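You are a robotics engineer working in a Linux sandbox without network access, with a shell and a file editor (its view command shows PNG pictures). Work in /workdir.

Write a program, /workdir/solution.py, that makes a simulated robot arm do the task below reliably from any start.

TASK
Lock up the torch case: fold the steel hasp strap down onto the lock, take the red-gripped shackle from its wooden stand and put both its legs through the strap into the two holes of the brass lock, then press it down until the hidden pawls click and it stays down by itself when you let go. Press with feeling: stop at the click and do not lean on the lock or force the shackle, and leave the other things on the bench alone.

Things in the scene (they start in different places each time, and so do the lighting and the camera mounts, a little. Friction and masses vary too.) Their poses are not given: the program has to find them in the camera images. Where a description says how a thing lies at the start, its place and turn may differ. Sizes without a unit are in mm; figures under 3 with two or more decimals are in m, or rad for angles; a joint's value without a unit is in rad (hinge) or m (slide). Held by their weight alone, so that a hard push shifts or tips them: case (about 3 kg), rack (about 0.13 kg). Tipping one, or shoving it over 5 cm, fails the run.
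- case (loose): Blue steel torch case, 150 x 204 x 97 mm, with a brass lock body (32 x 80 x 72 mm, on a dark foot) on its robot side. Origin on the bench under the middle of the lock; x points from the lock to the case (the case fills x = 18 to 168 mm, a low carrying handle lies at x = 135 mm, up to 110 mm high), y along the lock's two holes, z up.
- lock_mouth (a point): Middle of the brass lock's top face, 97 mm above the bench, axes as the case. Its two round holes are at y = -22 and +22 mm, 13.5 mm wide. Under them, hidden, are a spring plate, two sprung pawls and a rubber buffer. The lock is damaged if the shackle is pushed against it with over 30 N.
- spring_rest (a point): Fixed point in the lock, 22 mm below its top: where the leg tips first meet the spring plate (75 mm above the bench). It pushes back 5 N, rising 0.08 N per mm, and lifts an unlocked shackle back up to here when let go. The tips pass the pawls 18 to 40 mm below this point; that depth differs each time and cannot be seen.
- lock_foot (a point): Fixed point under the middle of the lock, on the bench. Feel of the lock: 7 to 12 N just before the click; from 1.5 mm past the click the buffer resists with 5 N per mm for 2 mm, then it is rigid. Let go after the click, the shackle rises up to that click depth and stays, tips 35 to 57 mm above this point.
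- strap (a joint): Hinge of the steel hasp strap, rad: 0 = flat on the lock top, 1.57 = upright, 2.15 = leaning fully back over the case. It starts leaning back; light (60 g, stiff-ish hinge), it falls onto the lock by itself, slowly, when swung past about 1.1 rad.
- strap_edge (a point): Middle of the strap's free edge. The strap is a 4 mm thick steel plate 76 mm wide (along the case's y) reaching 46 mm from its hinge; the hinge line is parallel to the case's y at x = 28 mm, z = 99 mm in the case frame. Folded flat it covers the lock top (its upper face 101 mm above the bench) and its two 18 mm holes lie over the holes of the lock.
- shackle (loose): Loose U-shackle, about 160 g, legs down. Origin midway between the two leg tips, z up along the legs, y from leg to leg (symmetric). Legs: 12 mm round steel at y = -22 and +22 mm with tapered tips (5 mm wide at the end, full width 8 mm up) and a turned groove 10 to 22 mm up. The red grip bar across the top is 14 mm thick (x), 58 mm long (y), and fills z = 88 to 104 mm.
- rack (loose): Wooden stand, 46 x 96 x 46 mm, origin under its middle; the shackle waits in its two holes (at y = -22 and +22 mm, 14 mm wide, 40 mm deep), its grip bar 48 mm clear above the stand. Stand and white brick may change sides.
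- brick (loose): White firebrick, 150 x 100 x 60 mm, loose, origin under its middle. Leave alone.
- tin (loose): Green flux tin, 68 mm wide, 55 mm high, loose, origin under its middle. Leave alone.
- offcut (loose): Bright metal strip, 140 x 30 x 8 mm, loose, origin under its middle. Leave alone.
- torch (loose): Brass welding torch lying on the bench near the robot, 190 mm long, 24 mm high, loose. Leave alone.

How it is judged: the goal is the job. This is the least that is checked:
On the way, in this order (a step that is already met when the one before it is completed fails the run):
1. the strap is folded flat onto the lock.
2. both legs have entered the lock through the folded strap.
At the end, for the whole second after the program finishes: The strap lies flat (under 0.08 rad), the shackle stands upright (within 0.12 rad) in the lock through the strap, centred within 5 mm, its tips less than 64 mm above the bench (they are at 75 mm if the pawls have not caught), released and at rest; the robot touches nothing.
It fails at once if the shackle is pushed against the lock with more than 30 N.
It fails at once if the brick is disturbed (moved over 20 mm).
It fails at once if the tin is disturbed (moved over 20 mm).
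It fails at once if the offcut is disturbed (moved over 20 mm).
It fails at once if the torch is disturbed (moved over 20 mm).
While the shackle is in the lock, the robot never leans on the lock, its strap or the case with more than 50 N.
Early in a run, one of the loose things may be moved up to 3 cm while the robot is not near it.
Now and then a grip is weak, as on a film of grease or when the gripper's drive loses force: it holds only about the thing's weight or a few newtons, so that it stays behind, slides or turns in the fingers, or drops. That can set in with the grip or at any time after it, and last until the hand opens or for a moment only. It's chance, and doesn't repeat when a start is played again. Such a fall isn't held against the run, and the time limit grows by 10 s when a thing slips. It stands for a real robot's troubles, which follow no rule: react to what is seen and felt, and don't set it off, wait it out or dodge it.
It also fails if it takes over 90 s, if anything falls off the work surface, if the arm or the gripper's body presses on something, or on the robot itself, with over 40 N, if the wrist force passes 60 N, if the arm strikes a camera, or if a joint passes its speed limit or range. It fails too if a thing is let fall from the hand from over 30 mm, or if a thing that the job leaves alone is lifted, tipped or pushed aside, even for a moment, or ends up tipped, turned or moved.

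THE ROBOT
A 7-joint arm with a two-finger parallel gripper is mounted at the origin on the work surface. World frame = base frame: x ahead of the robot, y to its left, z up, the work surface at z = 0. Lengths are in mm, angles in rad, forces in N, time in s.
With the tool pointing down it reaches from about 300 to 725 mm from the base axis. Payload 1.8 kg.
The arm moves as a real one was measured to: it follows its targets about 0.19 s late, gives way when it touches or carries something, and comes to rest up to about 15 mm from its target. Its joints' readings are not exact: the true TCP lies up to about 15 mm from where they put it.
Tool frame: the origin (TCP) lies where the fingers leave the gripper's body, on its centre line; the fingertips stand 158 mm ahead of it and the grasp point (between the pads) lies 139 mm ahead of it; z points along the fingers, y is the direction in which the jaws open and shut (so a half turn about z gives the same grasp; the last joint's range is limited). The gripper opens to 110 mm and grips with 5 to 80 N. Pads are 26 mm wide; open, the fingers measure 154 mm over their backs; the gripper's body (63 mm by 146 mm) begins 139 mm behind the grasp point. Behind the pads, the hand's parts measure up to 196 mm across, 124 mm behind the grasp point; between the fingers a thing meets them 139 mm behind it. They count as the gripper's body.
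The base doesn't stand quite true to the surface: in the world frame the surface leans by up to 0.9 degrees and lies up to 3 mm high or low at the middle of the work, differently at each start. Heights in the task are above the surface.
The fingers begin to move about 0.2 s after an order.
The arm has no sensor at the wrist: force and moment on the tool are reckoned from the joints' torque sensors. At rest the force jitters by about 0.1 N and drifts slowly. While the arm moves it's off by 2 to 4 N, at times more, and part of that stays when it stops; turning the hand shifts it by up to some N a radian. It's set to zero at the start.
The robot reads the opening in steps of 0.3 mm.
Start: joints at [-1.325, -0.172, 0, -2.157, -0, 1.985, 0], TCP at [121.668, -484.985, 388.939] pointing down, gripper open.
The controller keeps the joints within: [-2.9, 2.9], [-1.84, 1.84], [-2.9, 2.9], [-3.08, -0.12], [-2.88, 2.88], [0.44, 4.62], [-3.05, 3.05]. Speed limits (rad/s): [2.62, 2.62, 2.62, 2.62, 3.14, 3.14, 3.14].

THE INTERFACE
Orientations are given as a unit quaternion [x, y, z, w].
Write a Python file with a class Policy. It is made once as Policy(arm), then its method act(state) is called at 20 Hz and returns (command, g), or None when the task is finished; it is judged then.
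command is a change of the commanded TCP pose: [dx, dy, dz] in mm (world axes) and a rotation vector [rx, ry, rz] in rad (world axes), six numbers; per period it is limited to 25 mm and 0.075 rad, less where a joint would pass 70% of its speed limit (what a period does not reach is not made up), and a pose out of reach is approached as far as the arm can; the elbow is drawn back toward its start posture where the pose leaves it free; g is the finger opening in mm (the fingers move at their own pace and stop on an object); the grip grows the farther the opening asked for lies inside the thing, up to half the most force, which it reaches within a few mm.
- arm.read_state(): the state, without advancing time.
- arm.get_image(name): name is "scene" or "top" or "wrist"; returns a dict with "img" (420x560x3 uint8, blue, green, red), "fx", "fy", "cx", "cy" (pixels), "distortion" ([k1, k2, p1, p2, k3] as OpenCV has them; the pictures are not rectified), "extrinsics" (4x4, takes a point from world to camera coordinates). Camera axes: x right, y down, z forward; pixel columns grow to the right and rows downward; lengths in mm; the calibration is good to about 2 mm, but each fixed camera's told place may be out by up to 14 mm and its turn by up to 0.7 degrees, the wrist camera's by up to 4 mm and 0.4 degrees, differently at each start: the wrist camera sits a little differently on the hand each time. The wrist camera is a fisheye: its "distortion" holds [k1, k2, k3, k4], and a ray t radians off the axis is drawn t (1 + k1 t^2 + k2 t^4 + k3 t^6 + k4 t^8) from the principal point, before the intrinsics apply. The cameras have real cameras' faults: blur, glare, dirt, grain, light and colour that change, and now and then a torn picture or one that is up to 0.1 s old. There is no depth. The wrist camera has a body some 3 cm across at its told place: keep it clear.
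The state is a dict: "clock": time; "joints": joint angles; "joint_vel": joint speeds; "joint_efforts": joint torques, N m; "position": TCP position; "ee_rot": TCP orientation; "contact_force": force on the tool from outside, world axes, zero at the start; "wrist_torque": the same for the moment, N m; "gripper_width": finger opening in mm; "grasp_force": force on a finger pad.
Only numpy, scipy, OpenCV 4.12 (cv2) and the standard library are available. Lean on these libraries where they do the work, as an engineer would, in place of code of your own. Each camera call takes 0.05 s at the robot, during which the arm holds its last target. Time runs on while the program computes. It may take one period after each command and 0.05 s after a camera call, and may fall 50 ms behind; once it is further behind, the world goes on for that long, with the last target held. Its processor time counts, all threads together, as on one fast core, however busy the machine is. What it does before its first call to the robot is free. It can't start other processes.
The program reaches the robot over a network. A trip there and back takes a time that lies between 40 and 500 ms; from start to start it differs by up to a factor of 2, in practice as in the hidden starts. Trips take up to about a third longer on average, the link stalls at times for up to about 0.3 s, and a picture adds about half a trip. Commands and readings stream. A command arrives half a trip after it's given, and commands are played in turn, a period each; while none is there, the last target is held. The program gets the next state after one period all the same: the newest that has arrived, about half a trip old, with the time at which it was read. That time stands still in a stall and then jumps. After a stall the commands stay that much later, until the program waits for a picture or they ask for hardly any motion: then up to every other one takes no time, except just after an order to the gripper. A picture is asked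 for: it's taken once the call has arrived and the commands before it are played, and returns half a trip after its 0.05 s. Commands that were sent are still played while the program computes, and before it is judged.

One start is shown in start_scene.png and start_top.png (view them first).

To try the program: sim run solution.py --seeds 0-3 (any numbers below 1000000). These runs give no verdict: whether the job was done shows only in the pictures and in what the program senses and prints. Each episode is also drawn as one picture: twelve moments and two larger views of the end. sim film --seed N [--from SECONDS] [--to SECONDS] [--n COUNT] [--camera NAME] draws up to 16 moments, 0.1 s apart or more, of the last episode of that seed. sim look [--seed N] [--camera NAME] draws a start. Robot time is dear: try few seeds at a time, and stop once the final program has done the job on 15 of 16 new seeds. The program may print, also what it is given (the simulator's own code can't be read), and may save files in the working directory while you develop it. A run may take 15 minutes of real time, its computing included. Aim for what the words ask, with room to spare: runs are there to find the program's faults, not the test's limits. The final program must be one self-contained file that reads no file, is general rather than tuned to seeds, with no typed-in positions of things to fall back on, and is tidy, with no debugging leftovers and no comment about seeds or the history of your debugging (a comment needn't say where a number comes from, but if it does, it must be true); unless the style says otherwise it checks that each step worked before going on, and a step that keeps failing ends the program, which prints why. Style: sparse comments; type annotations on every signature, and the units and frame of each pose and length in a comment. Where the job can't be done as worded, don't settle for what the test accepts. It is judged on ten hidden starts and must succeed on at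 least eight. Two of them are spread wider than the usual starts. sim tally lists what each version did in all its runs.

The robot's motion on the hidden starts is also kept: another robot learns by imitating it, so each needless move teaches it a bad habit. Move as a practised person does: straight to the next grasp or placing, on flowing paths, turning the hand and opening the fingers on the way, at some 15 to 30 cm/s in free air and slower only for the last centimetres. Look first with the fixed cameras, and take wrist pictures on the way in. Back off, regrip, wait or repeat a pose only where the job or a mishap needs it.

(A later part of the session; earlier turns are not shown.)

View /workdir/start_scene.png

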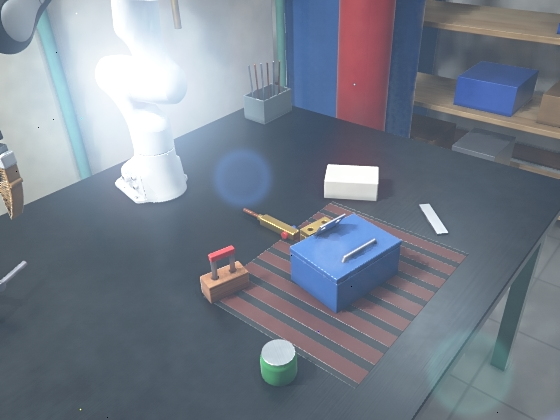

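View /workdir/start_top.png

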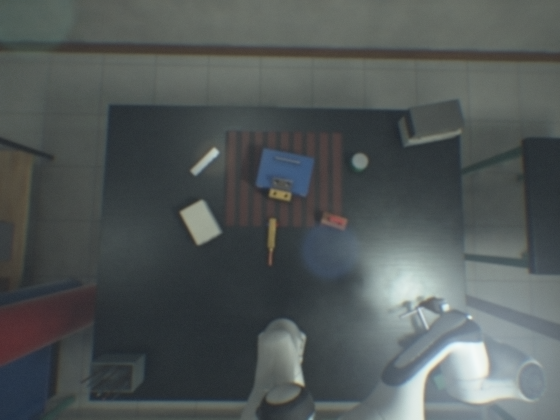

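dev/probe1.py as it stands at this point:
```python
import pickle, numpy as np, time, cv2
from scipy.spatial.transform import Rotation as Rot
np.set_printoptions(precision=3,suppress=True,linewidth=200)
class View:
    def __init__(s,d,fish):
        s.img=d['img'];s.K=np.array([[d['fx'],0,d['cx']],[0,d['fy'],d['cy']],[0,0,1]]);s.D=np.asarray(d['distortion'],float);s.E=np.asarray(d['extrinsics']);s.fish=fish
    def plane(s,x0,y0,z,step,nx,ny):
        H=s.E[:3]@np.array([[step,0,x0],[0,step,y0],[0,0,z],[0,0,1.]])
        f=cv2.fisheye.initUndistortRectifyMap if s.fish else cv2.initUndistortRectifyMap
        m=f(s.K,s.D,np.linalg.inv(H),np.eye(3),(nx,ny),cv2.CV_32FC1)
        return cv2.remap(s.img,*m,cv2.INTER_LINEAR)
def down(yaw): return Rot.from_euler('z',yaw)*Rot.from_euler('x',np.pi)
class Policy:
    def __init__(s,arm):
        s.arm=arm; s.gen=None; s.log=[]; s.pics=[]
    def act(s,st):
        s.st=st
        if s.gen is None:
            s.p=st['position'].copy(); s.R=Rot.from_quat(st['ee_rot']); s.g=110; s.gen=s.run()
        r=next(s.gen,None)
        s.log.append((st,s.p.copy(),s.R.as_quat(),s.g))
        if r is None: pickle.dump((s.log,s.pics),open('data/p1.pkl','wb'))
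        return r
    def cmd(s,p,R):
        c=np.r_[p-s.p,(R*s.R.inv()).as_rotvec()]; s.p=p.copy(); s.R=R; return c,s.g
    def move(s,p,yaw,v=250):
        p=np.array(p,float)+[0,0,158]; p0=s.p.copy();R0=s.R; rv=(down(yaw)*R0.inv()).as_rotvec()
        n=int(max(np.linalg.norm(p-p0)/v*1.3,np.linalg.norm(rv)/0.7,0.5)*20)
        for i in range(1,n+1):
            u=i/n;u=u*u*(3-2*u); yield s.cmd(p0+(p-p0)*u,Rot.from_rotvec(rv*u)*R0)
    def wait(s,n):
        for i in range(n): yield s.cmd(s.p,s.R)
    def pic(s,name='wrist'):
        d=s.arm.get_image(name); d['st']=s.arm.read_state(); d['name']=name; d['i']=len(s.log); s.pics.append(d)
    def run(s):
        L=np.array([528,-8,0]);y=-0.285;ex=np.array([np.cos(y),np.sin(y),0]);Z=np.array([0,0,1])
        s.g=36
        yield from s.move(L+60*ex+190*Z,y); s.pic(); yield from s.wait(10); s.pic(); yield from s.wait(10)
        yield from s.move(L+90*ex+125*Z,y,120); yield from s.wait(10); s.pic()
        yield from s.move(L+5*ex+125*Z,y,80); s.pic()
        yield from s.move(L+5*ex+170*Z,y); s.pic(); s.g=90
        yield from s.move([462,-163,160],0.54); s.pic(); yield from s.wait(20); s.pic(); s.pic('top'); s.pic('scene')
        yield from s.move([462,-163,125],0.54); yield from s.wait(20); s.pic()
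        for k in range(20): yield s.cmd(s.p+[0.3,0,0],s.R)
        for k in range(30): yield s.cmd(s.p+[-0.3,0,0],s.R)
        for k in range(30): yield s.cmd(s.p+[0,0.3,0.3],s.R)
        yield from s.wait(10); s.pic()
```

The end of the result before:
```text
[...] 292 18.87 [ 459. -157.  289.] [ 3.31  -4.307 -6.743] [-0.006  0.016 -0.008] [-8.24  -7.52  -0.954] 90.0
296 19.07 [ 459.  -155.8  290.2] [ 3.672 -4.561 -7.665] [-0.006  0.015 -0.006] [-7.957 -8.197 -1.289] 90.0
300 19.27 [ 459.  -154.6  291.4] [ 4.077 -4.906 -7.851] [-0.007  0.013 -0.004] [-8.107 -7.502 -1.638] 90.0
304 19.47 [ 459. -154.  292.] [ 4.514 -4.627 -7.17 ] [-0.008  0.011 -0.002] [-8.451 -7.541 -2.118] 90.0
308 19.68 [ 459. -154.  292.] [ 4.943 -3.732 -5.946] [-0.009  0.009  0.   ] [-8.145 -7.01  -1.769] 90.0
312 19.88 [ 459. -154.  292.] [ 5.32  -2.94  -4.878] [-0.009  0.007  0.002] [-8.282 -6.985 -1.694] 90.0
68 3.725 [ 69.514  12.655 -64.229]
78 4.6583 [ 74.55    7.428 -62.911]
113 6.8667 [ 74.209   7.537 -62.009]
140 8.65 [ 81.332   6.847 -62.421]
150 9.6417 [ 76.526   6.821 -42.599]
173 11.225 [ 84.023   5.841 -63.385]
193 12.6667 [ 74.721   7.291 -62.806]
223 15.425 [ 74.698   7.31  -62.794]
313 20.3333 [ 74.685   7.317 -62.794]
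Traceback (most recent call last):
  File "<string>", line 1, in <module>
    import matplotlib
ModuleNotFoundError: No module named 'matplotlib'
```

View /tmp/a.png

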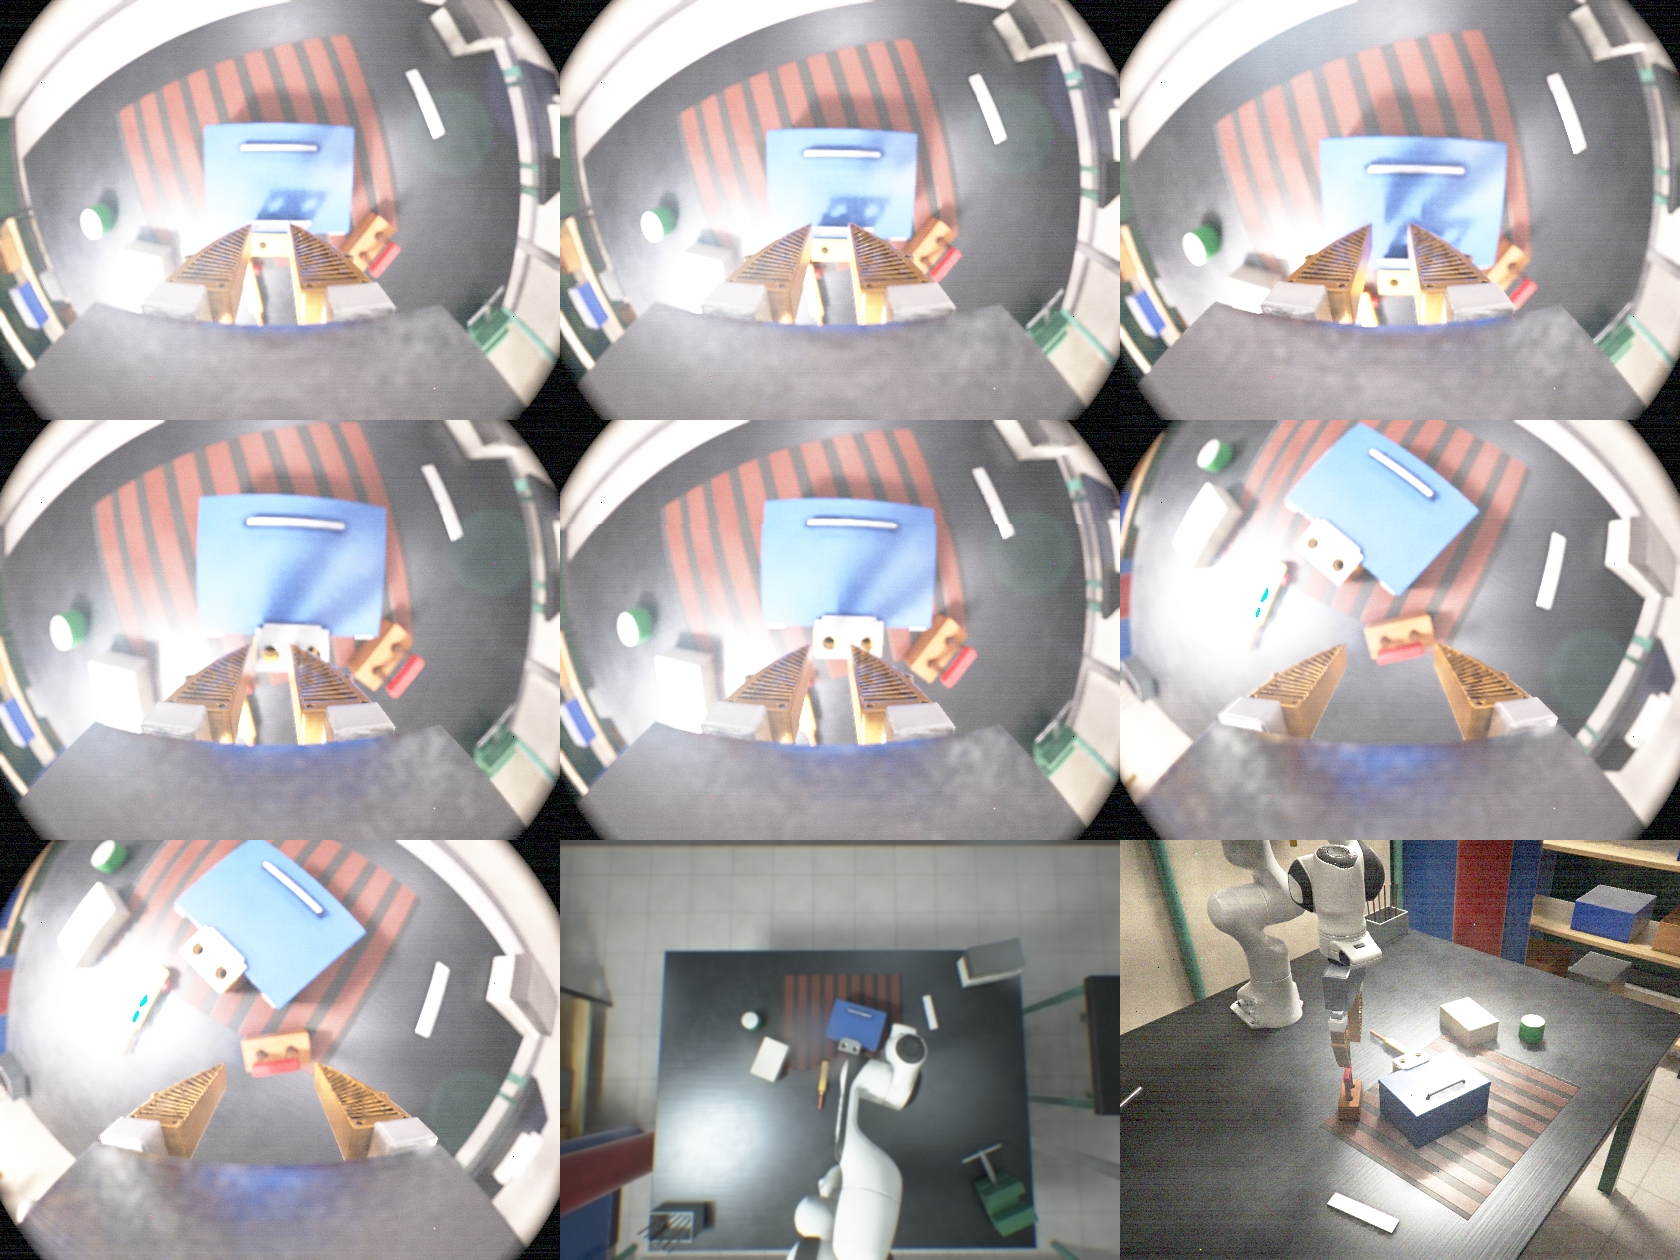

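```bash
cd /workdir; cat >> dev/common.py <<'E'
DH=[(0,333,0),(0,0,-np.pi/2),(0,316,np.pi/2),(82.5,0,np.pi/2),(-82.5,384,-np.pi/2),(0,0,np.pi/2),(88,0,np.pi/2)]
def fk(q):
    T=np.eye(4);ax=[];o=[]
    for (a,d,al),t in zip(DH,q):
        ca,sa,c,s=np.cos(al),np.sin(al),np.cos(t),np.sin(t)
        T=T@np.array([[c,-s,0,a],[s*ca,c*ca,-sa,-d*sa],[s*sa,c*sa,ca,d*ca],[0,0,0,1]]);ax.append(T[:3,2]);o.append(T[:3,3])
    return T,np.array(ax),np.array(o)
def plot(rows,fn,W=1700,h=170):
    out=[]
    cols=[(0,0,255),(0,160,0),(255,0,0),(0,160,200),(200,0,200),(120,120,0),(0,0,0)]
    for name,t,Y in rows:
        Y=np.asarray(Y,float).reshape(len(t),-1);im=np.full((h,W,3),255,np.uint8);lo,hi=Y.min(),Y.max()+1e-9
        X=lambda v:(60+(v-t[0])/(t[-1]-t[0])*(W-70));V=lambda v:h-8-(v-lo)/(hi-lo)*(h-16)
        for s in np.arange(np.ceil(t[0]),t[-1]): cv2.line(im,(int(X(s)),0),(int(X(s)),h),(225,)*3);cv2.putText(im,f'{s:.0f}',(int(X(s)),h-2),0,.35,(90,)*3)
        st=10**np.floor(np.log10((hi-lo)/2)); st*=1 if (hi-lo)/st<8 else 2 if (hi-lo)/st<16 else 5
        for v in np.arange(np.ceil(lo/st)*st,hi,st): cv2.line(im,(55,int(V(v))),(W,int(V(v))),(225,)*3);cv2.putText(im,f'{v:.4g}',(0,int(V(v))+4),0,.38,(0,)*3)
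        for k in range(Y.shape[1]): cv2.polylines(im,[np.c_[X(np.array(t)),V(Y[:,k])].astype(np.int32)],False,cols[k],1,cv2.LINE_AA)
        cv2.putText(im,name,(70,14),0,.5,(0,)*3);im[-1]=0;out.append(im)
    cv2.imwrite(fn,np.vstack(out))
E
python3 -c "
exec(open('dev/common.py').read())
log,pics=pickle.load(open('data/p1.pkl','rb'))
st=log[100][0];T,_,_=fk(st['joints']);print(T[:3,:3].T@(st['position']-T[:3,3]),T[:3,:3].T@Rot.from_quat(st['ee_rot']).as_matrix())
t=[];E=[];Q=[]
for st,p,q,g in log:
    T,ax,o=fk(st['joints']);J=np.r_[np.cross(ax,st['position']-o).T,ax.T]
    e=np.r_[p-st['position'],(Rot.from_quat(q)*Rot.from_quat(st['ee_rot']).inv()).as_rotvec()]
    E.append(np.linalg.pinv(J)@e);Q.append(st['joints']);t.append(st['clock'])
E=np.array(E);Q=np.array(Q)
plot([(f'j{k+1} err(red) vel/10',t,np.clip(np.c_[E[:,k],[l[0]['joint_vel'][k]/5 for l in log]],-.03,.03)*1000) for k in range(7)],'/tmp/a.png')
cv2.imwrite('/tmp/b.png',np.hstack([cv2.resize(pics[i]['img'][150:300,200:360],None,fx=5,fy=5,interpolation=cv2.INTER_CUBIC) for i in (4,9)]))
"
```

View /tmp/a.png

View /tmp/b.png

```text
[ -0.   -0.  190.5] [[ 1. -0. -0.]
 [ 0.  1. -0.]
 [ 0.  0.  1.]]
```

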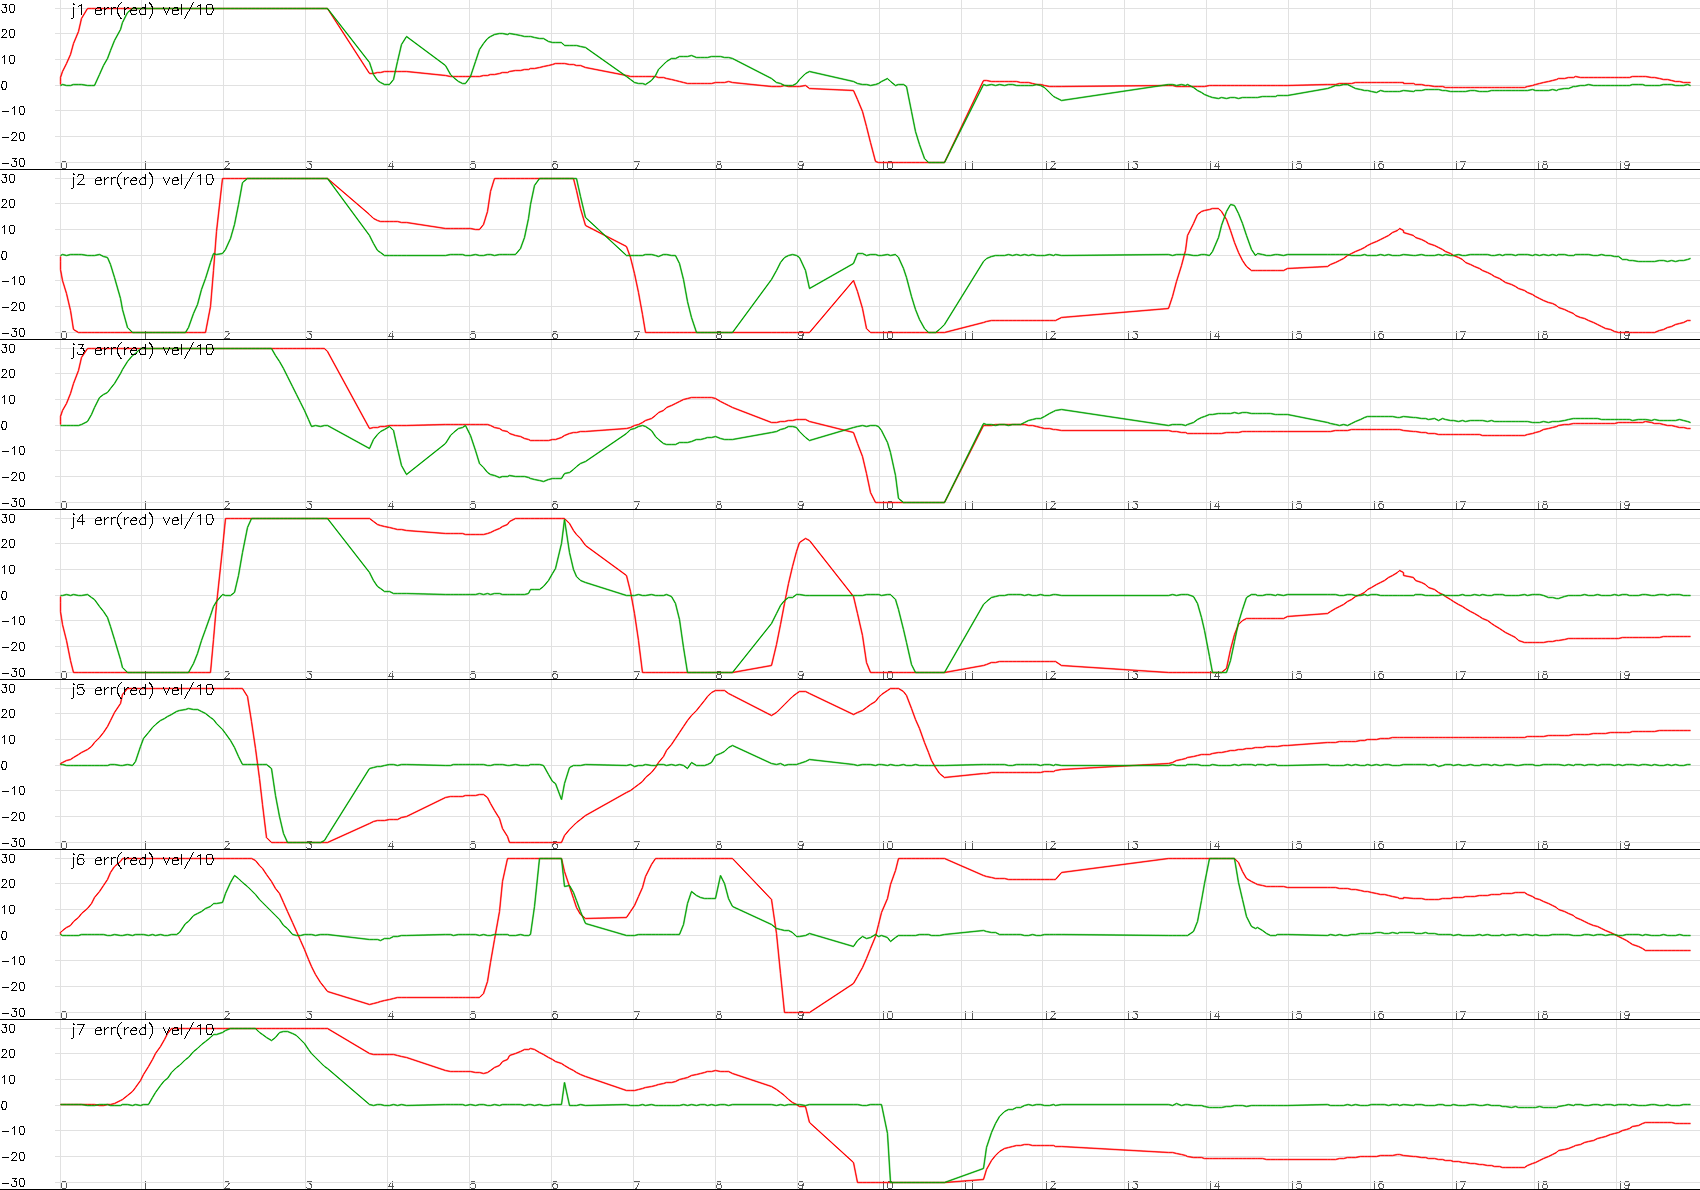

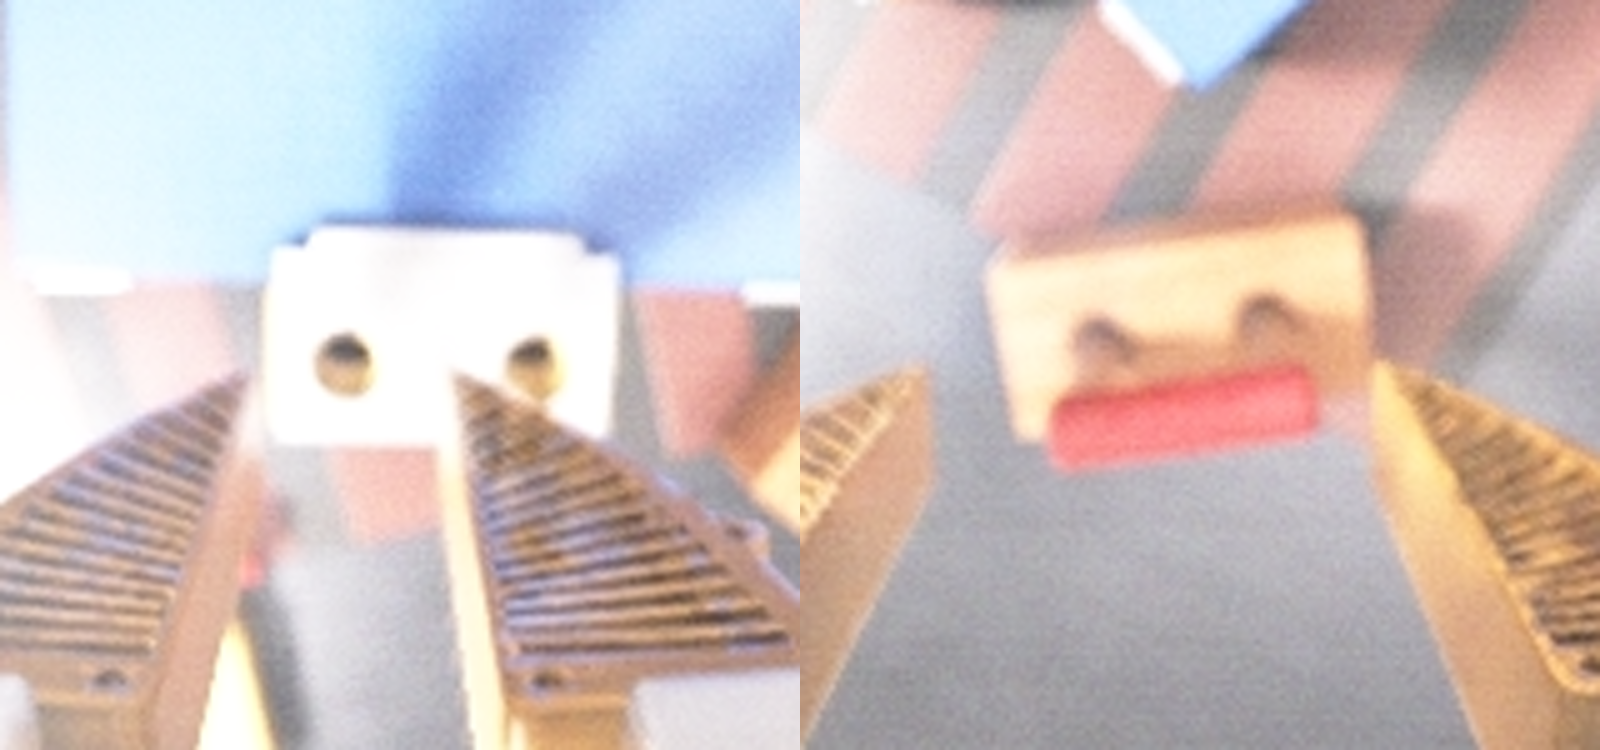

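```bash
cd /workdir; cat > dev/vision.py <<'E'
"""Fold the hasp strap, fetch the shackle and press it into the lock until it clicks.

Lengths are in mm, angles in rad, forces in N, times in s. A pose is a 4x4 matrix that takes
points from a thing's own frame to the world frame, unless its comment names another frame.
"""
from __future__ import annotations

from collections import deque
from dataclasses import dataclass
from itertools import product
from typing import Any, Callable, Generator, Sequence

import cv2
import numpy as np
from scipy.interpolate import BSpline
from scipy.ndimage import gaussian_filter1d, maximum_filter
from scipy.optimize import least_squares
from scipy.spatial.transform import Rotation, Slerp

cv2.setNumThreads(1)

Array = np.ndarray

# Tool frame, mm along z.
FINGERTIP = 158.0
GRASP_POINT = 139.0
# Case frame, mm.
LID_TOP = 97.0
STRAP_TOP = 101.0
SPRING_TOP = 75.0
HINGE = np.array([28.0, 0.0, 99.0])
STRAP_LEAN = 2.15
# Shackle frame, mm.
LEG_Y = 22.0
BAR_LOW, BAR_HIGH = np.array([-7.0, -29.0, 88.0]), np.array([7.0, 29.0, 104.0])
# Stand, in the frame of the shackle that waits in it, mm.
STAND_LOW, STAND_HIGH = np.array([-23.0, -48.0, -6.0]), np.array([23.0, 48.0, 40.0])


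def pose(position: Sequence[float] = (0, 0, 0), rotvec: Sequence[float] = (0, 0, 0)) -> Array:
    matrix = np.eye(4)
    matrix[:3, :3] = cv2.Rodrigues(np.array(rotvec, float))[0]
    matrix[:3, 3] = position
    return matrix


def apply(frame: Array, points: Sequence[Any]) -> Array:
    return np.asarray(points, float) @ frame[:3, :3].T + frame[:3, 3]


def yaw_of(frame: Array) -> float:
    return float(np.arctan2(frame[1, 0], frame[0, 0]))


def nudged(frame: Array, step: Array) -> Array:
    """The pose after a step [mm, rad] in world axes, turning about its own origin."""
    result = pose(frame[:3, 3] + step[:3], step[3:])
    result[:3, :3] = result[:3, :3] @ frame[:3, :3]
    return result


def step_between(start: Array, end: Array) -> Array:
    turn = Rotation.from_matrix(end[:3, :3] @ start[:3, :3].T).as_rotvec()
    return np.r_[end[:3, 3] - start[:3, 3], turn]


class View:
    """One picture with its calibration."""

    def __init__(self, shot: dict[str, Any], fisheye: bool) -> None:
        self.image = shot["img"].astype(np.float32)
        self.matrix = np.array([[shot["fx"], 0, shot["cx"]], [0, shot["fy"], shot["cy"]], [0, 0, 1.0]])
        self.distortion = np.asarray(shot["distortion"], float)
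        self.extrinsics = np.asarray(shot["extrinsics"], float)
        self.eye = np.linalg.inv(self.extrinsics)[:3, 3]  # world, mm
        self.lens = cv2.fisheye if fisheye else cv2
        self.clear = np.ones(self.image.shape[:2], np.uint8)

    def project(self, points: Array) -> Array:
        local = apply(self.extrinsics, points).reshape(-1, 1, 3)
        pixels, _ = self.lens.projectPoints(local, np.zeros(3), np.zeros(3), self.matrix, self.distortion)
        return pixels.reshape(-1, 2)

    def hide(self, points: Array) -> None:
        """Leave out what lies behind the convex body with these corners (world, mm)."""
        cv2.fillConvexPoly(self.clear, cv2.convexHull(self.project(points).round().astype(np.int32)), 0)

    def from_above(self, corner: Array, cell: float, size: Sequence[int]) -> tuple[Array, Array]:
        """Picture and validity on a level grid of `cell` mm that starts at `corner` (world, mm)."""
        grid = np.c_[np.eye(4)[:, :2] * cell, np.r_[corner, 1.0]]
        maps = self.lens.initUndistortRectifyMap(
            self.matrix, self.distortion, np.linalg.inv(self.extrinsics[:3] @ grid), np.eye(3),
            tuple(size), cv2.CV_32FC1)
        image = cv2.remap(cv2.GaussianBlur(self.image, (0, 0), 0.8), *maps, cv2.INTER_LINEAR)
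        return image, cv2.erode(cv2.remap(self.clear, *maps, cv2.INTER_NEAREST), None)


def blueness(image: Array) -> Array:
    blue, green, red = np.moveaxis(image, -1, 0)
    return np.clip((blue - red) / (blue + 25) * 2.5, 0, 1)


def warmth(image: Array) -> Array:
    blue, green, red = np.moveaxis(image, -1, 0)
    return np.clip((np.minimum(green, red) - blue) / (red + 25) * 4, 0, 1)


def redness(image: Array) -> Array:
    blue, green, red = np.moveaxis(image, -1, 0)
    return np.clip((red - green - np.abs(green - blue)) / (red + 60) * 2.5, 0, 1)


def edge_field(image: Array, floor: float) -> Array:
    """Edge direction as a doubled angle, of length near 1 where the slope is well over `floor`."""
    gx, gy = (np.atleast_3d(cv2.Sobel(image, cv2.CV_32F, *axis, scale=0.125)) for axis in ((1, 0), (0, 1)))
    xx, yy, xy = (gx * gx).mean(2), (gy * gy).mean(2), (gx * gy).mean(2)
    return np.dstack([xx - yy, 2 * xy]) / (xx + yy + floor ** 2)[..., None]


@dataclass(frozen=True)
class Face:
    """A level rectangle of a thing, in the thing's frame (mm), and what marks it in a picture."""
    x_range: tuple[float, float]
    half_width: float
    height: float
    colour: Callable[[Array], Array]
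    colour_weight: float
    edge_weight: float

    def radius(self, cell: float) -> int:
        return int(np.hypot(max(map(abs, self.x_range)), self.half_width) / cell) + int(16 / cell)

    def template(self, yaw: float, cell: float) -> Array:
        radius = self.radius(cell)
        u, v = np.meshgrid(*[np.arange(-radius, radius + 1, dtype=np.float32) * cell] * 2)
        x, y = u * np.cos(yaw) + v * np.sin(yaw), v * np.cos(yaw) - u * np.sin(yaw)
        depth = np.minimum(np.minimum(x - self.x_range[0], self.x_range[1] - x), self.half_width - abs(y))
        inside = np.clip(depth / cell / 2 + 0.5, 0, 1).astype(np.float32)
        around = (depth < -cell) & (depth > -14)
        edges = edge_field(inside, 0.2)
        return np.dstack([edges * self.edge_weight / np.linalg.norm(edges, axis=2).sum(),
                          (inside / inside.sum() - around / around.sum()) * self.colour_weight]).astype(np.float32)


CASE_FACES = (Face((18, 168), 102, LID_TOP, blueness, 0.6, 1.0), Face((-16, 16), 40, LID_TOP, warmth, 0.2, 0.3))
BAR_FACE = Face((-8, 8), 29, 98, redness, 1.0, 0.2)
STAND_FACES = (BAR_FACE, Face((-23, 23), 48, 40, warmth, 0.25, 0.4))


def search(views: Sequence[View], faces: Sequence[Face], middle: Array, reach: Sequence[float],
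           yaws: Array, cell: float) -> tuple[Array, float]:
    """Best upright pose within `reach` (x, y; mm) of `middle` (world, mm), and its score.

    The first view places the thing; the others vote, with slack for their calibration.
    """
    half = (np.array(reach) / cell).astype(int)
    scores = np.zeros((len(views), len(yaws), *(2 * half[::-1] + 1)), np.float32)
    for face in faces:
        span = half + face.radius(cell)
        templates = [face.template(yaw, cell) for yaw in yaws]
        for view, score in zip(views, scores):
            image, valid = view.from_above(middle + np.r_[-span * cell, face.height], cell, 2 * span + 1)
            marks = np.dstack([edge_field(image, 4.0), face.colour(image)]) * valid[..., None]
            score += [cv2.matchTemplate(marks, template, cv2.TM_CCORR) for template in templates]
    slack = 2 * int(30 / cell) + 1
    total = scores[0] + sum(maximum_filter(score, (3, slack, slack)) for score in scores[1:])
    turn, row, column = np.unravel_index(total.argmax(), total.shape)
    position = middle + np.r_[(np.array([column, row]) - half) * cell, 0]
    return pose(position, (0, 0, yaws[turn])), float(total.max()) / len(views)


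def line(start: Sequence[float], end: Sequence[float], spacing: float = 4.0) -> Array:
    """Edge samples: an (n, 2, 3) array of short chords along a line, mm."""
    count = max(2, round(float(np.linalg.norm(np.subtract(end, start))) / spacing))
    points = np.linspace(start, end, count + 1)
    return np.stack([points[:-1], points[1:]], 1)


def arc(centre: Sequence[float], radius: float, span: tuple[float, float] = (-np.pi, np.pi), count: int = 16) -> Array:
    angles = np.linspace(*span, count + 1)
    points = np.asarray(centre) + radius * np.c_[np.cos(angles), np.sin(angles), 0 * angles]
    return np.stack([points[:-1], points[1:]], 1)


def corners(low: Sequence[float], high: Sequence[float]) -> Array:
    return np.array(list(product(*zip(low, high))), float)


def box_outline(low: Array, high: Array, eye: Array, spacing: float) -> Array:
    """Edge samples on the outline of a box as seen from `eye`; all in the box's frame, mm."""
    bounds, facing = np.array([low, high]), np.array([eye < low, eye > high])
    edges = []
    for axis, i, j in product(range(3), (0, 1), (0, 1)):
        a, b = (axis + 1) % 3, (axis + 2) % 3
        if facing[i, a] != facing[j, b]:
            ends = bounds.copy()
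            ends[:, a], ends[:, b] = bounds[i, a], bounds[j, b]
            edges.append(line(*ends, spacing))
    return np.concatenate(edges)


def find_edges(view: View, chords: Array, reach: float, colour: Callable[[Array], Array] | None) -> tuple[Array, Array, Array]:
    """For edge samples (world, mm): nearby picture edge (px), its normal, and a weight of 0 to 1."""
    ends = view.project(chords).reshape(-1, 2, 2)
    middle, along = ends.mean(1), ends[:, 1] - ends[:, 0]
    normal = along[:, ::-1] * (1, -1) / (np.linalg.norm(along, axis=1, keepdims=True) + 1e-9)
    offsets = np.arange(-reach - 2, reach + 2.01, 0.25)
    spots = (middle[:, None] + offsets[:, None] * normal[:, None]).astype(np.float32)
    profile = np.mean([cv2.remap(view.image, spots + (share * along[:, None]).astype(np.float32), None, cv2.INTER_LINEAR)
                       for share in (-0.4, 0, 0.4)], 0)
    if colour:
        profile = 200 * colour(profile)[..., None]
    slope = np.linalg.norm(gaussian_filter1d(profile, 3, axis=1, order=1), axis=2) * 4
    peaks = slope * (slope == maximum_filter(slope, (1, 3))) * (abs(offsets) <= reach)
    best = (peaks * np.exp(-0.5 * (offsets / reach * 1.3) ** 2)).argmax(1)
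    strength = peaks[np.arange(len(best)), best]
    clear = cv2.remap(view.clear, middle[None].astype(np.float32), None, cv2.INTER_NEAREST)[0]
    weight = np.where(clear, strength ** 2 / (strength ** 2 + 8 ** 2), np.nan)
    return middle + offsets[best, None] * normal, normal, weight


@dataclass(frozen=True)
class Outline:
    """Edge samples in a thing's frame (mm), and the colour that shows them best, if any."""
    chords: Array
    colour: Callable[[Array], Array] | None = None


def refine(view: View, outlines: Sequence[Outline], start: Array, spread: Sequence[float],
           reaches: Sequence[float] = (7, 4, 2.5)) -> tuple[Array, float]:
    """Pose near `start` that lays the outlines on the picture's edges, and the share that fits.

    `spread` is how far the pose may be off: [mm, rad] in the thing's own axes.
    """
    points = np.concatenate([outline.chords.mean(1) for outline in outlines])
    spread = np.asarray(spread, float)

    def placed(x: Array) -> Array:
        return start @ pose(x[:3] * spread[:3], x[3:] * spread[3:])

    def misses(x: Array) -> Array:
        return ((view.project(apply(placed(x), points)) - edges) * normals).sum(1)

    def residuals(x: Array) -> Array:
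        scale = reach / 4
        miss = misses(x) / scale
        robust = np.sign(miss) * np.sqrt(np.log1p(miss ** 2))
        return np.r_[robust * np.sqrt(np.nan_to_num(weights)) * 0.6, x]

    x = np.zeros(6)
    for reach in reaches:
        found = [find_edges(view, apply(placed(x), outline.chords), reach, outline.colour) for outline in outlines]
        edges, normals, weights = map(np.concatenate, zip(*found))
        x = least_squares(residuals, x, max_nfev=8, ftol=1e-3).x
    seen = np.isfinite(weights)
    fitting = (abs(misses(x)) < 1.0) & (weights > 0.3)
    return placed(x), float(fitting.sum() / max(seen.sum(), len(seen) / 3))


def lid_edges() -> Array:
    rim = [(18, 44), (18, 102), (168, 102), (168, -102), (18, -102), (18, -44)]
    return np.concatenate([line((*a, LID_TOP), (*b, LID_TOP), 6) for a, b in zip(rim, rim[1:])])


def hole_edges(radius: float, height: float) -> Array:
    return np.concatenate([arc((0, y, height), radius) for y in (-LEG_Y, LEG_Y)])


def flat_strap_edges() -> Array:
    rim = [(16, 38), (-18, 38), (-18, -38), (16, -38)]
    return np.concatenate([line((*a, STRAP_TOP), (*b, STRAP_TOP)) for a, b in zip(rim, rim[1:])])


def finger_hulls(opening: float) -> list[Array]:
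    """Corners of the two fingers and of the gripper's body (tool frame, mm)."""
    finger = np.r_[corners((-15, -1, FINGERTIP), (15, 4, FINGERTIP + 2)), corners((-17, -1, 30), (17, 45, 45))]
    finger[:, 1] += opening / 2
    return [finger, finger * (1, -1, 1), corners((-30, -90, 0), (36, 90, 4))]
E
cat > dev/t1.py <<'E'
exec(open('dev/common.py').read())
exec(open('dev/vision.py').read())
import glob
def tool(st):
    T=np.eye(4);T[:3,:3]=Rot.from_quat(st['ee_rot']).as_matrix();T[:3,3]=st['position'];return T
def draw(v,items,c,half=(110,90),k=4):
    x0,y0=int(c[0]-half[0]),int(c[1]-half[1]);x0=min(max(x0,0),560-2*half[0]);y0=min(max(y0,0),420-2*half[1])
    im=(v.image*(0.75+0.25*v.clear[...,None])).astype(np.uint8)[y0:y0+2*half[1],x0:x0+2*half[0]]
    im=cv2.resize(im,None,fx=k,fy=k,interpolation=cv2.INTER_CUBIC)
    for T,ch,col in items:
        for p in v.project(apply(T,ch.mean(1))): cv2.circle(im,tuple(((p-(x0,y0)+.5)*k-.5).round().astype(int).tolist()),1,col,-1)
    return im
if __name__=='__main__':
  d=pickle.load(open(glob.glob('data/start*')[0],'rb'))
  vs=[View(d[n],False) for n in ('top','scene')]
  t=time.process_time();case,s=search(vs,CASE_FACES,np.array([550,0,0.]),(200,300),np.arange(-.8,.81,.1),5);print(case[:3,3],yaw_of(case),s,time.process_time()-t)
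  t=time.process_time();sh,s=search(vs,STAND_FACES,np.array([500,0,6.]),(250,450),np.arange(-1.5,1.6,.157),4);print(sh[:3,3],yaw_of(sh),s,time.process_time()-t)
  log,pics=pickle.load(open('data/p1.pkl','rb'));out=[]
  for i in (0,1,4,6,9):
    p=pics[i];v=View(p,True);T=np.linalg.inv(p['extrinsics'])@np.linalg.inv(np.linalg.inv(tool(d['st']))@np.linalg.inv(d['wrist']['extrinsics']))
    for h in finger_hulls(p['st']['gripper_width']): v.hide(apply(T,h))
    t=time.process_time()
    c,s=search([v],CASE_FACES,case[:3,3],(70,70),yaw_of(case)+np.arange(-.24,.25,.04),3)
    ol=[Outline(lid_edges())]+([Outline(hole_edges(6.75,97)),Outline(flat_strap_edges())] if i>2 else [])
    c,q=refine(v,ol,c,(10,10,10,.015,.015,.1));print(i,'case',c[:3,3],Rot.from_matrix(c[:3,:3]).as_euler('xyz'),s,q,time.process_time()-t)
    items=[(c,o.chords,(0,0,255)) for o in ol]
    if i>5:
      t=time.process_time()
      b,s=search([v],STAND_FACES,sh[:3,3],(70,70),yaw_of(sh)+np.arange(-.4,.41,.05),2)
      eye=apply(np.linalg.inv(b),v.eye)
      ol=[Outline(box_outline(BAR_LOW,BAR_HIGH,eye,3),redness),Outline(box_outline(STAND_LOW,STAND_HIGH,eye,5))]
      b,q=refine(v,ol,b,(10,10,10,.015,.015,.1),(5,3,2.5));print(i,'sh',b[:3,3],Rot.from_matrix(b[:3,:3]).as_euler('xyz'),s,q,time.process_time()-t)
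      items+=[(b,o.chords,(0,120,0)) for o in ol]
    out.append(draw(v,items,(270,170)))
  cv2.imwrite('/tmp/a.png',np.vstack([np.hstack(out[1:3]),np.hstack(out[3:5])]))
E
python3 dev/t1.py
```

View /tmp/a.png

```text
[530. -10.   0.] -0.30000000000000016 1.1188418865203857 0.5512966140000002
[ 460. -156.    6.] 0.6980000000000004 0.9080698490142822 0.9022154799999997
0 case [527.39  -17.929   6.928] [-0.002  0.001 -0.299] 0.9232039451599121 0.8404255319148937 0.269801889
1 case [527.223 -17.712   6.709] [-0.002  0.001 -0.3  ] 0.878083348274231 0.8651685393258427 0.24295637599999997
4 case [528.339 -33.213  12.28 ] [ 0.001  0.004 -0.299] 0.9127473831176758 0.7682119205298014 0.2562688179999997
6 case [527.713 -39.117   7.834] [-0.008  0.003 -0.3  ] 1.0169413089752197 0.8313253012048193 0.251420553
6 sh [ 453.354 -177.834    5.9  ] [-0.016  0.023  0.671] 0.9762816429138184 0.6287878787878788 0.26673584600000044
9 case [527.534 -38.232   7.951] [-0.007  0.004 -0.298] 0.8923352956771851 0.7763157894736842 0.25981240199999966
9 sh [ 451.41  -177.631    0.326] [-0.011  0.022  0.671] 1.1430420875549316 0.6062992125984252 0.2907236579999992
```

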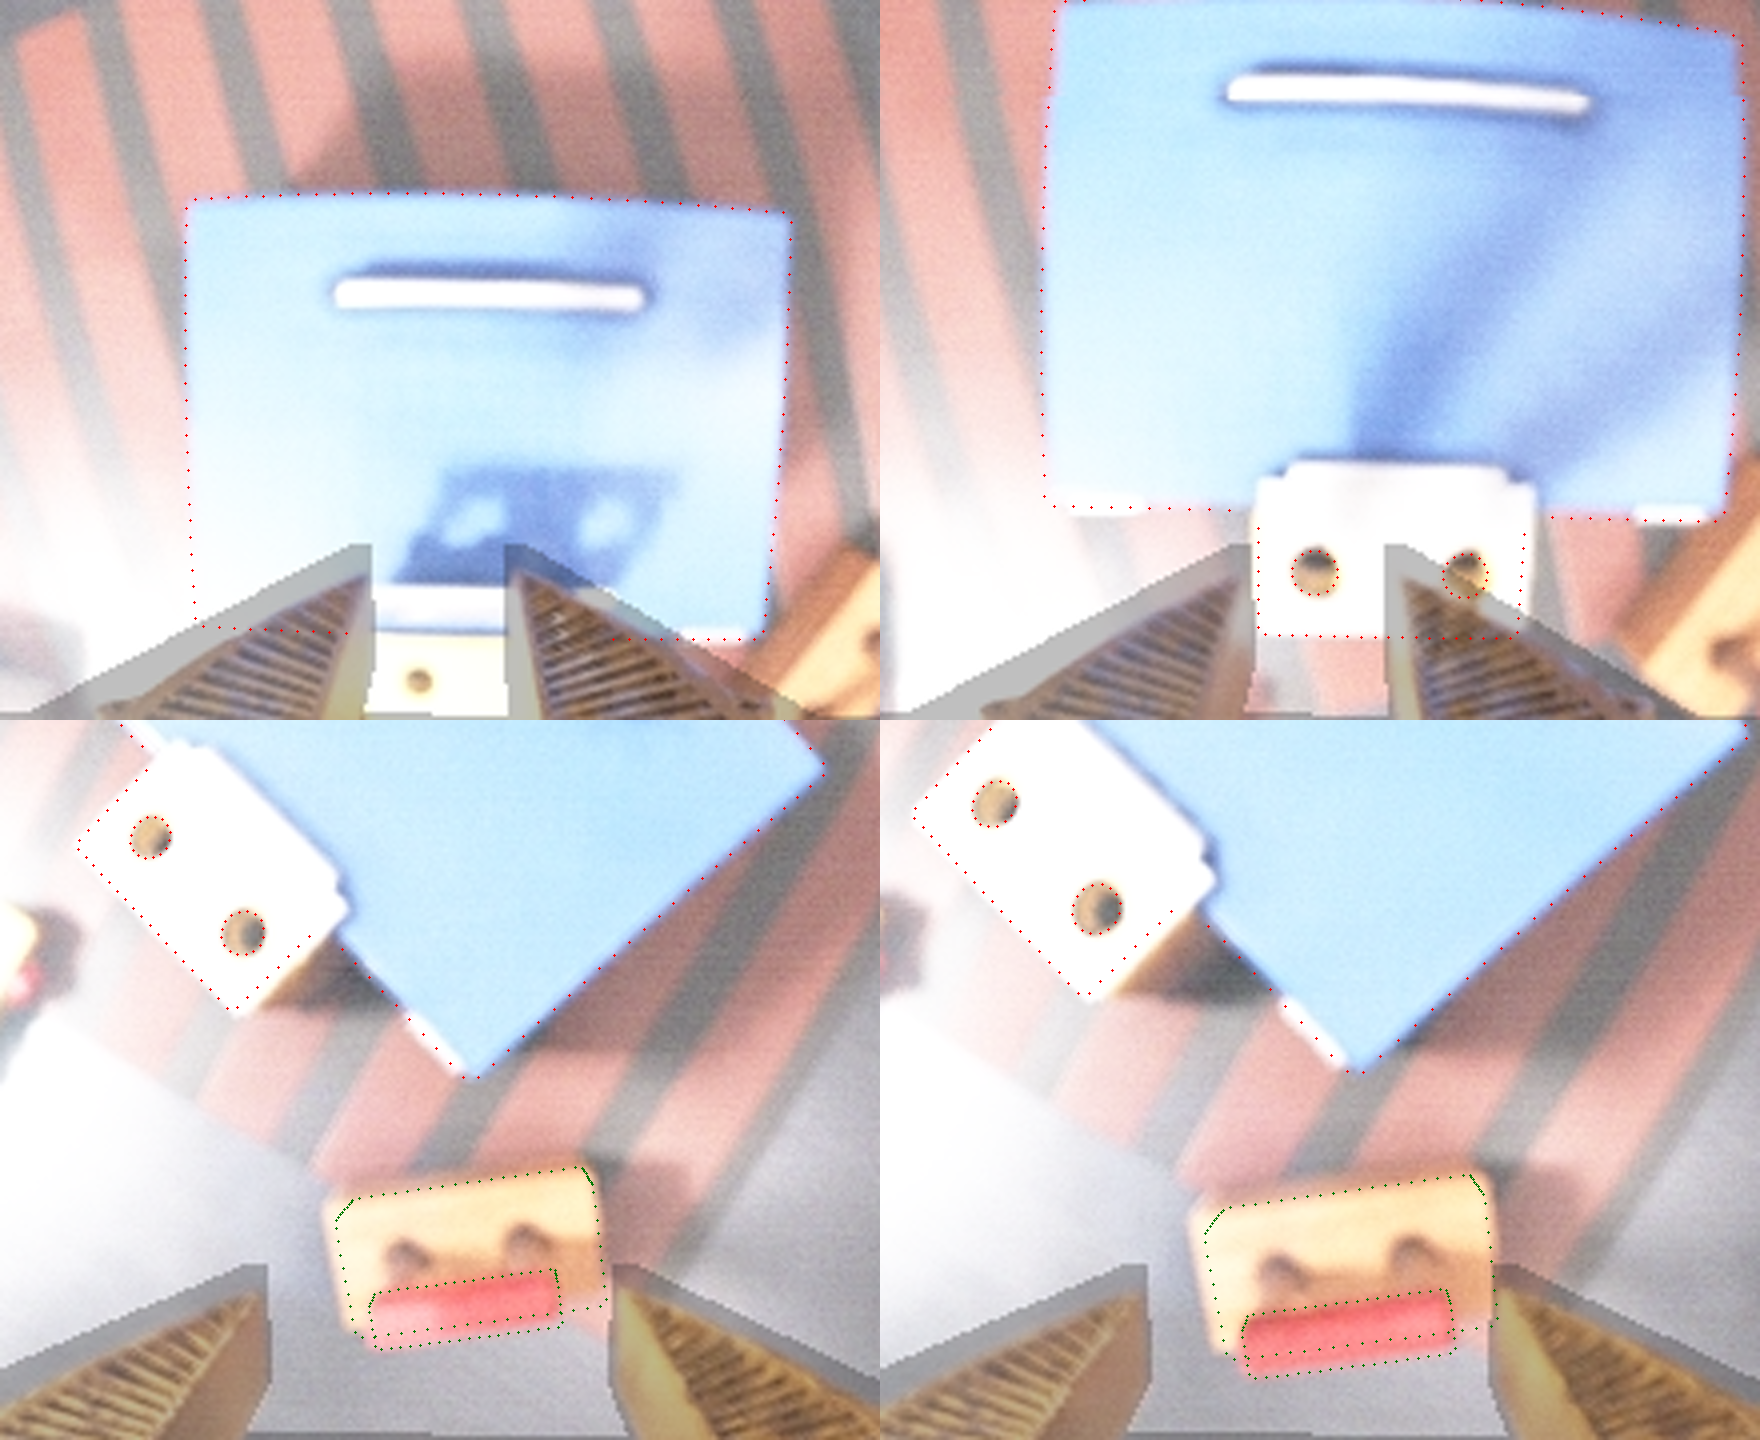

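```bash
cd /workdir; cat > dev/t2.py <<'E'
__name__='x';exec(open('dev/t1.py').read())
d=pickle.load(open(glob.glob('data/start*')[0],'rb'))
log,pics=pickle.load(open('data/p1.pkl','rb'))
M=np.linalg.inv(tool(d['st']))@np.linalg.inv(d['wrist']['extrinsics'])
c0=pose((528,-25,5),(0,0,-.3))
for p in [d['top'],d['scene']]+pics:
    w=p.get('name')=='wrist';v=View(p,w)
    if w:
      for h in finger_hulls(p['st']['gripper_width']): v.hide(apply(np.linalg.inv(p['extrinsics']@M),h))
    c,s=search([v],CASE_FACES,c0[:3,3],(50,50),[-.3],3)
    c,q=refine(v,[Outline(lid_edges())],c,(10,10,10 if w else .1,.015,.015,.1))
    print(p.get('name'),c[:3,3],Rot.from_matrix(c[:3,:3]).as_euler('xyz'),round(q,2),p['st']['joints'] if w else '')
E
python3 dev/t2.py
```

```text
Traceback (most recent call last):
  File "/workdir/dev/t2.py", line 1, in <module>
    __name__='x';exec(open('dev/t1.py').read())
                 ~~~~^^^^^^^^^^^^^^^^^^^^^^^^^^
  File "<string>", line 2, in <module>
  File "<string>", line 120, in <module>
AttributeError: 'NoneType' object has no attribute '__dict__'. Did you mean: '__dir__'?
```

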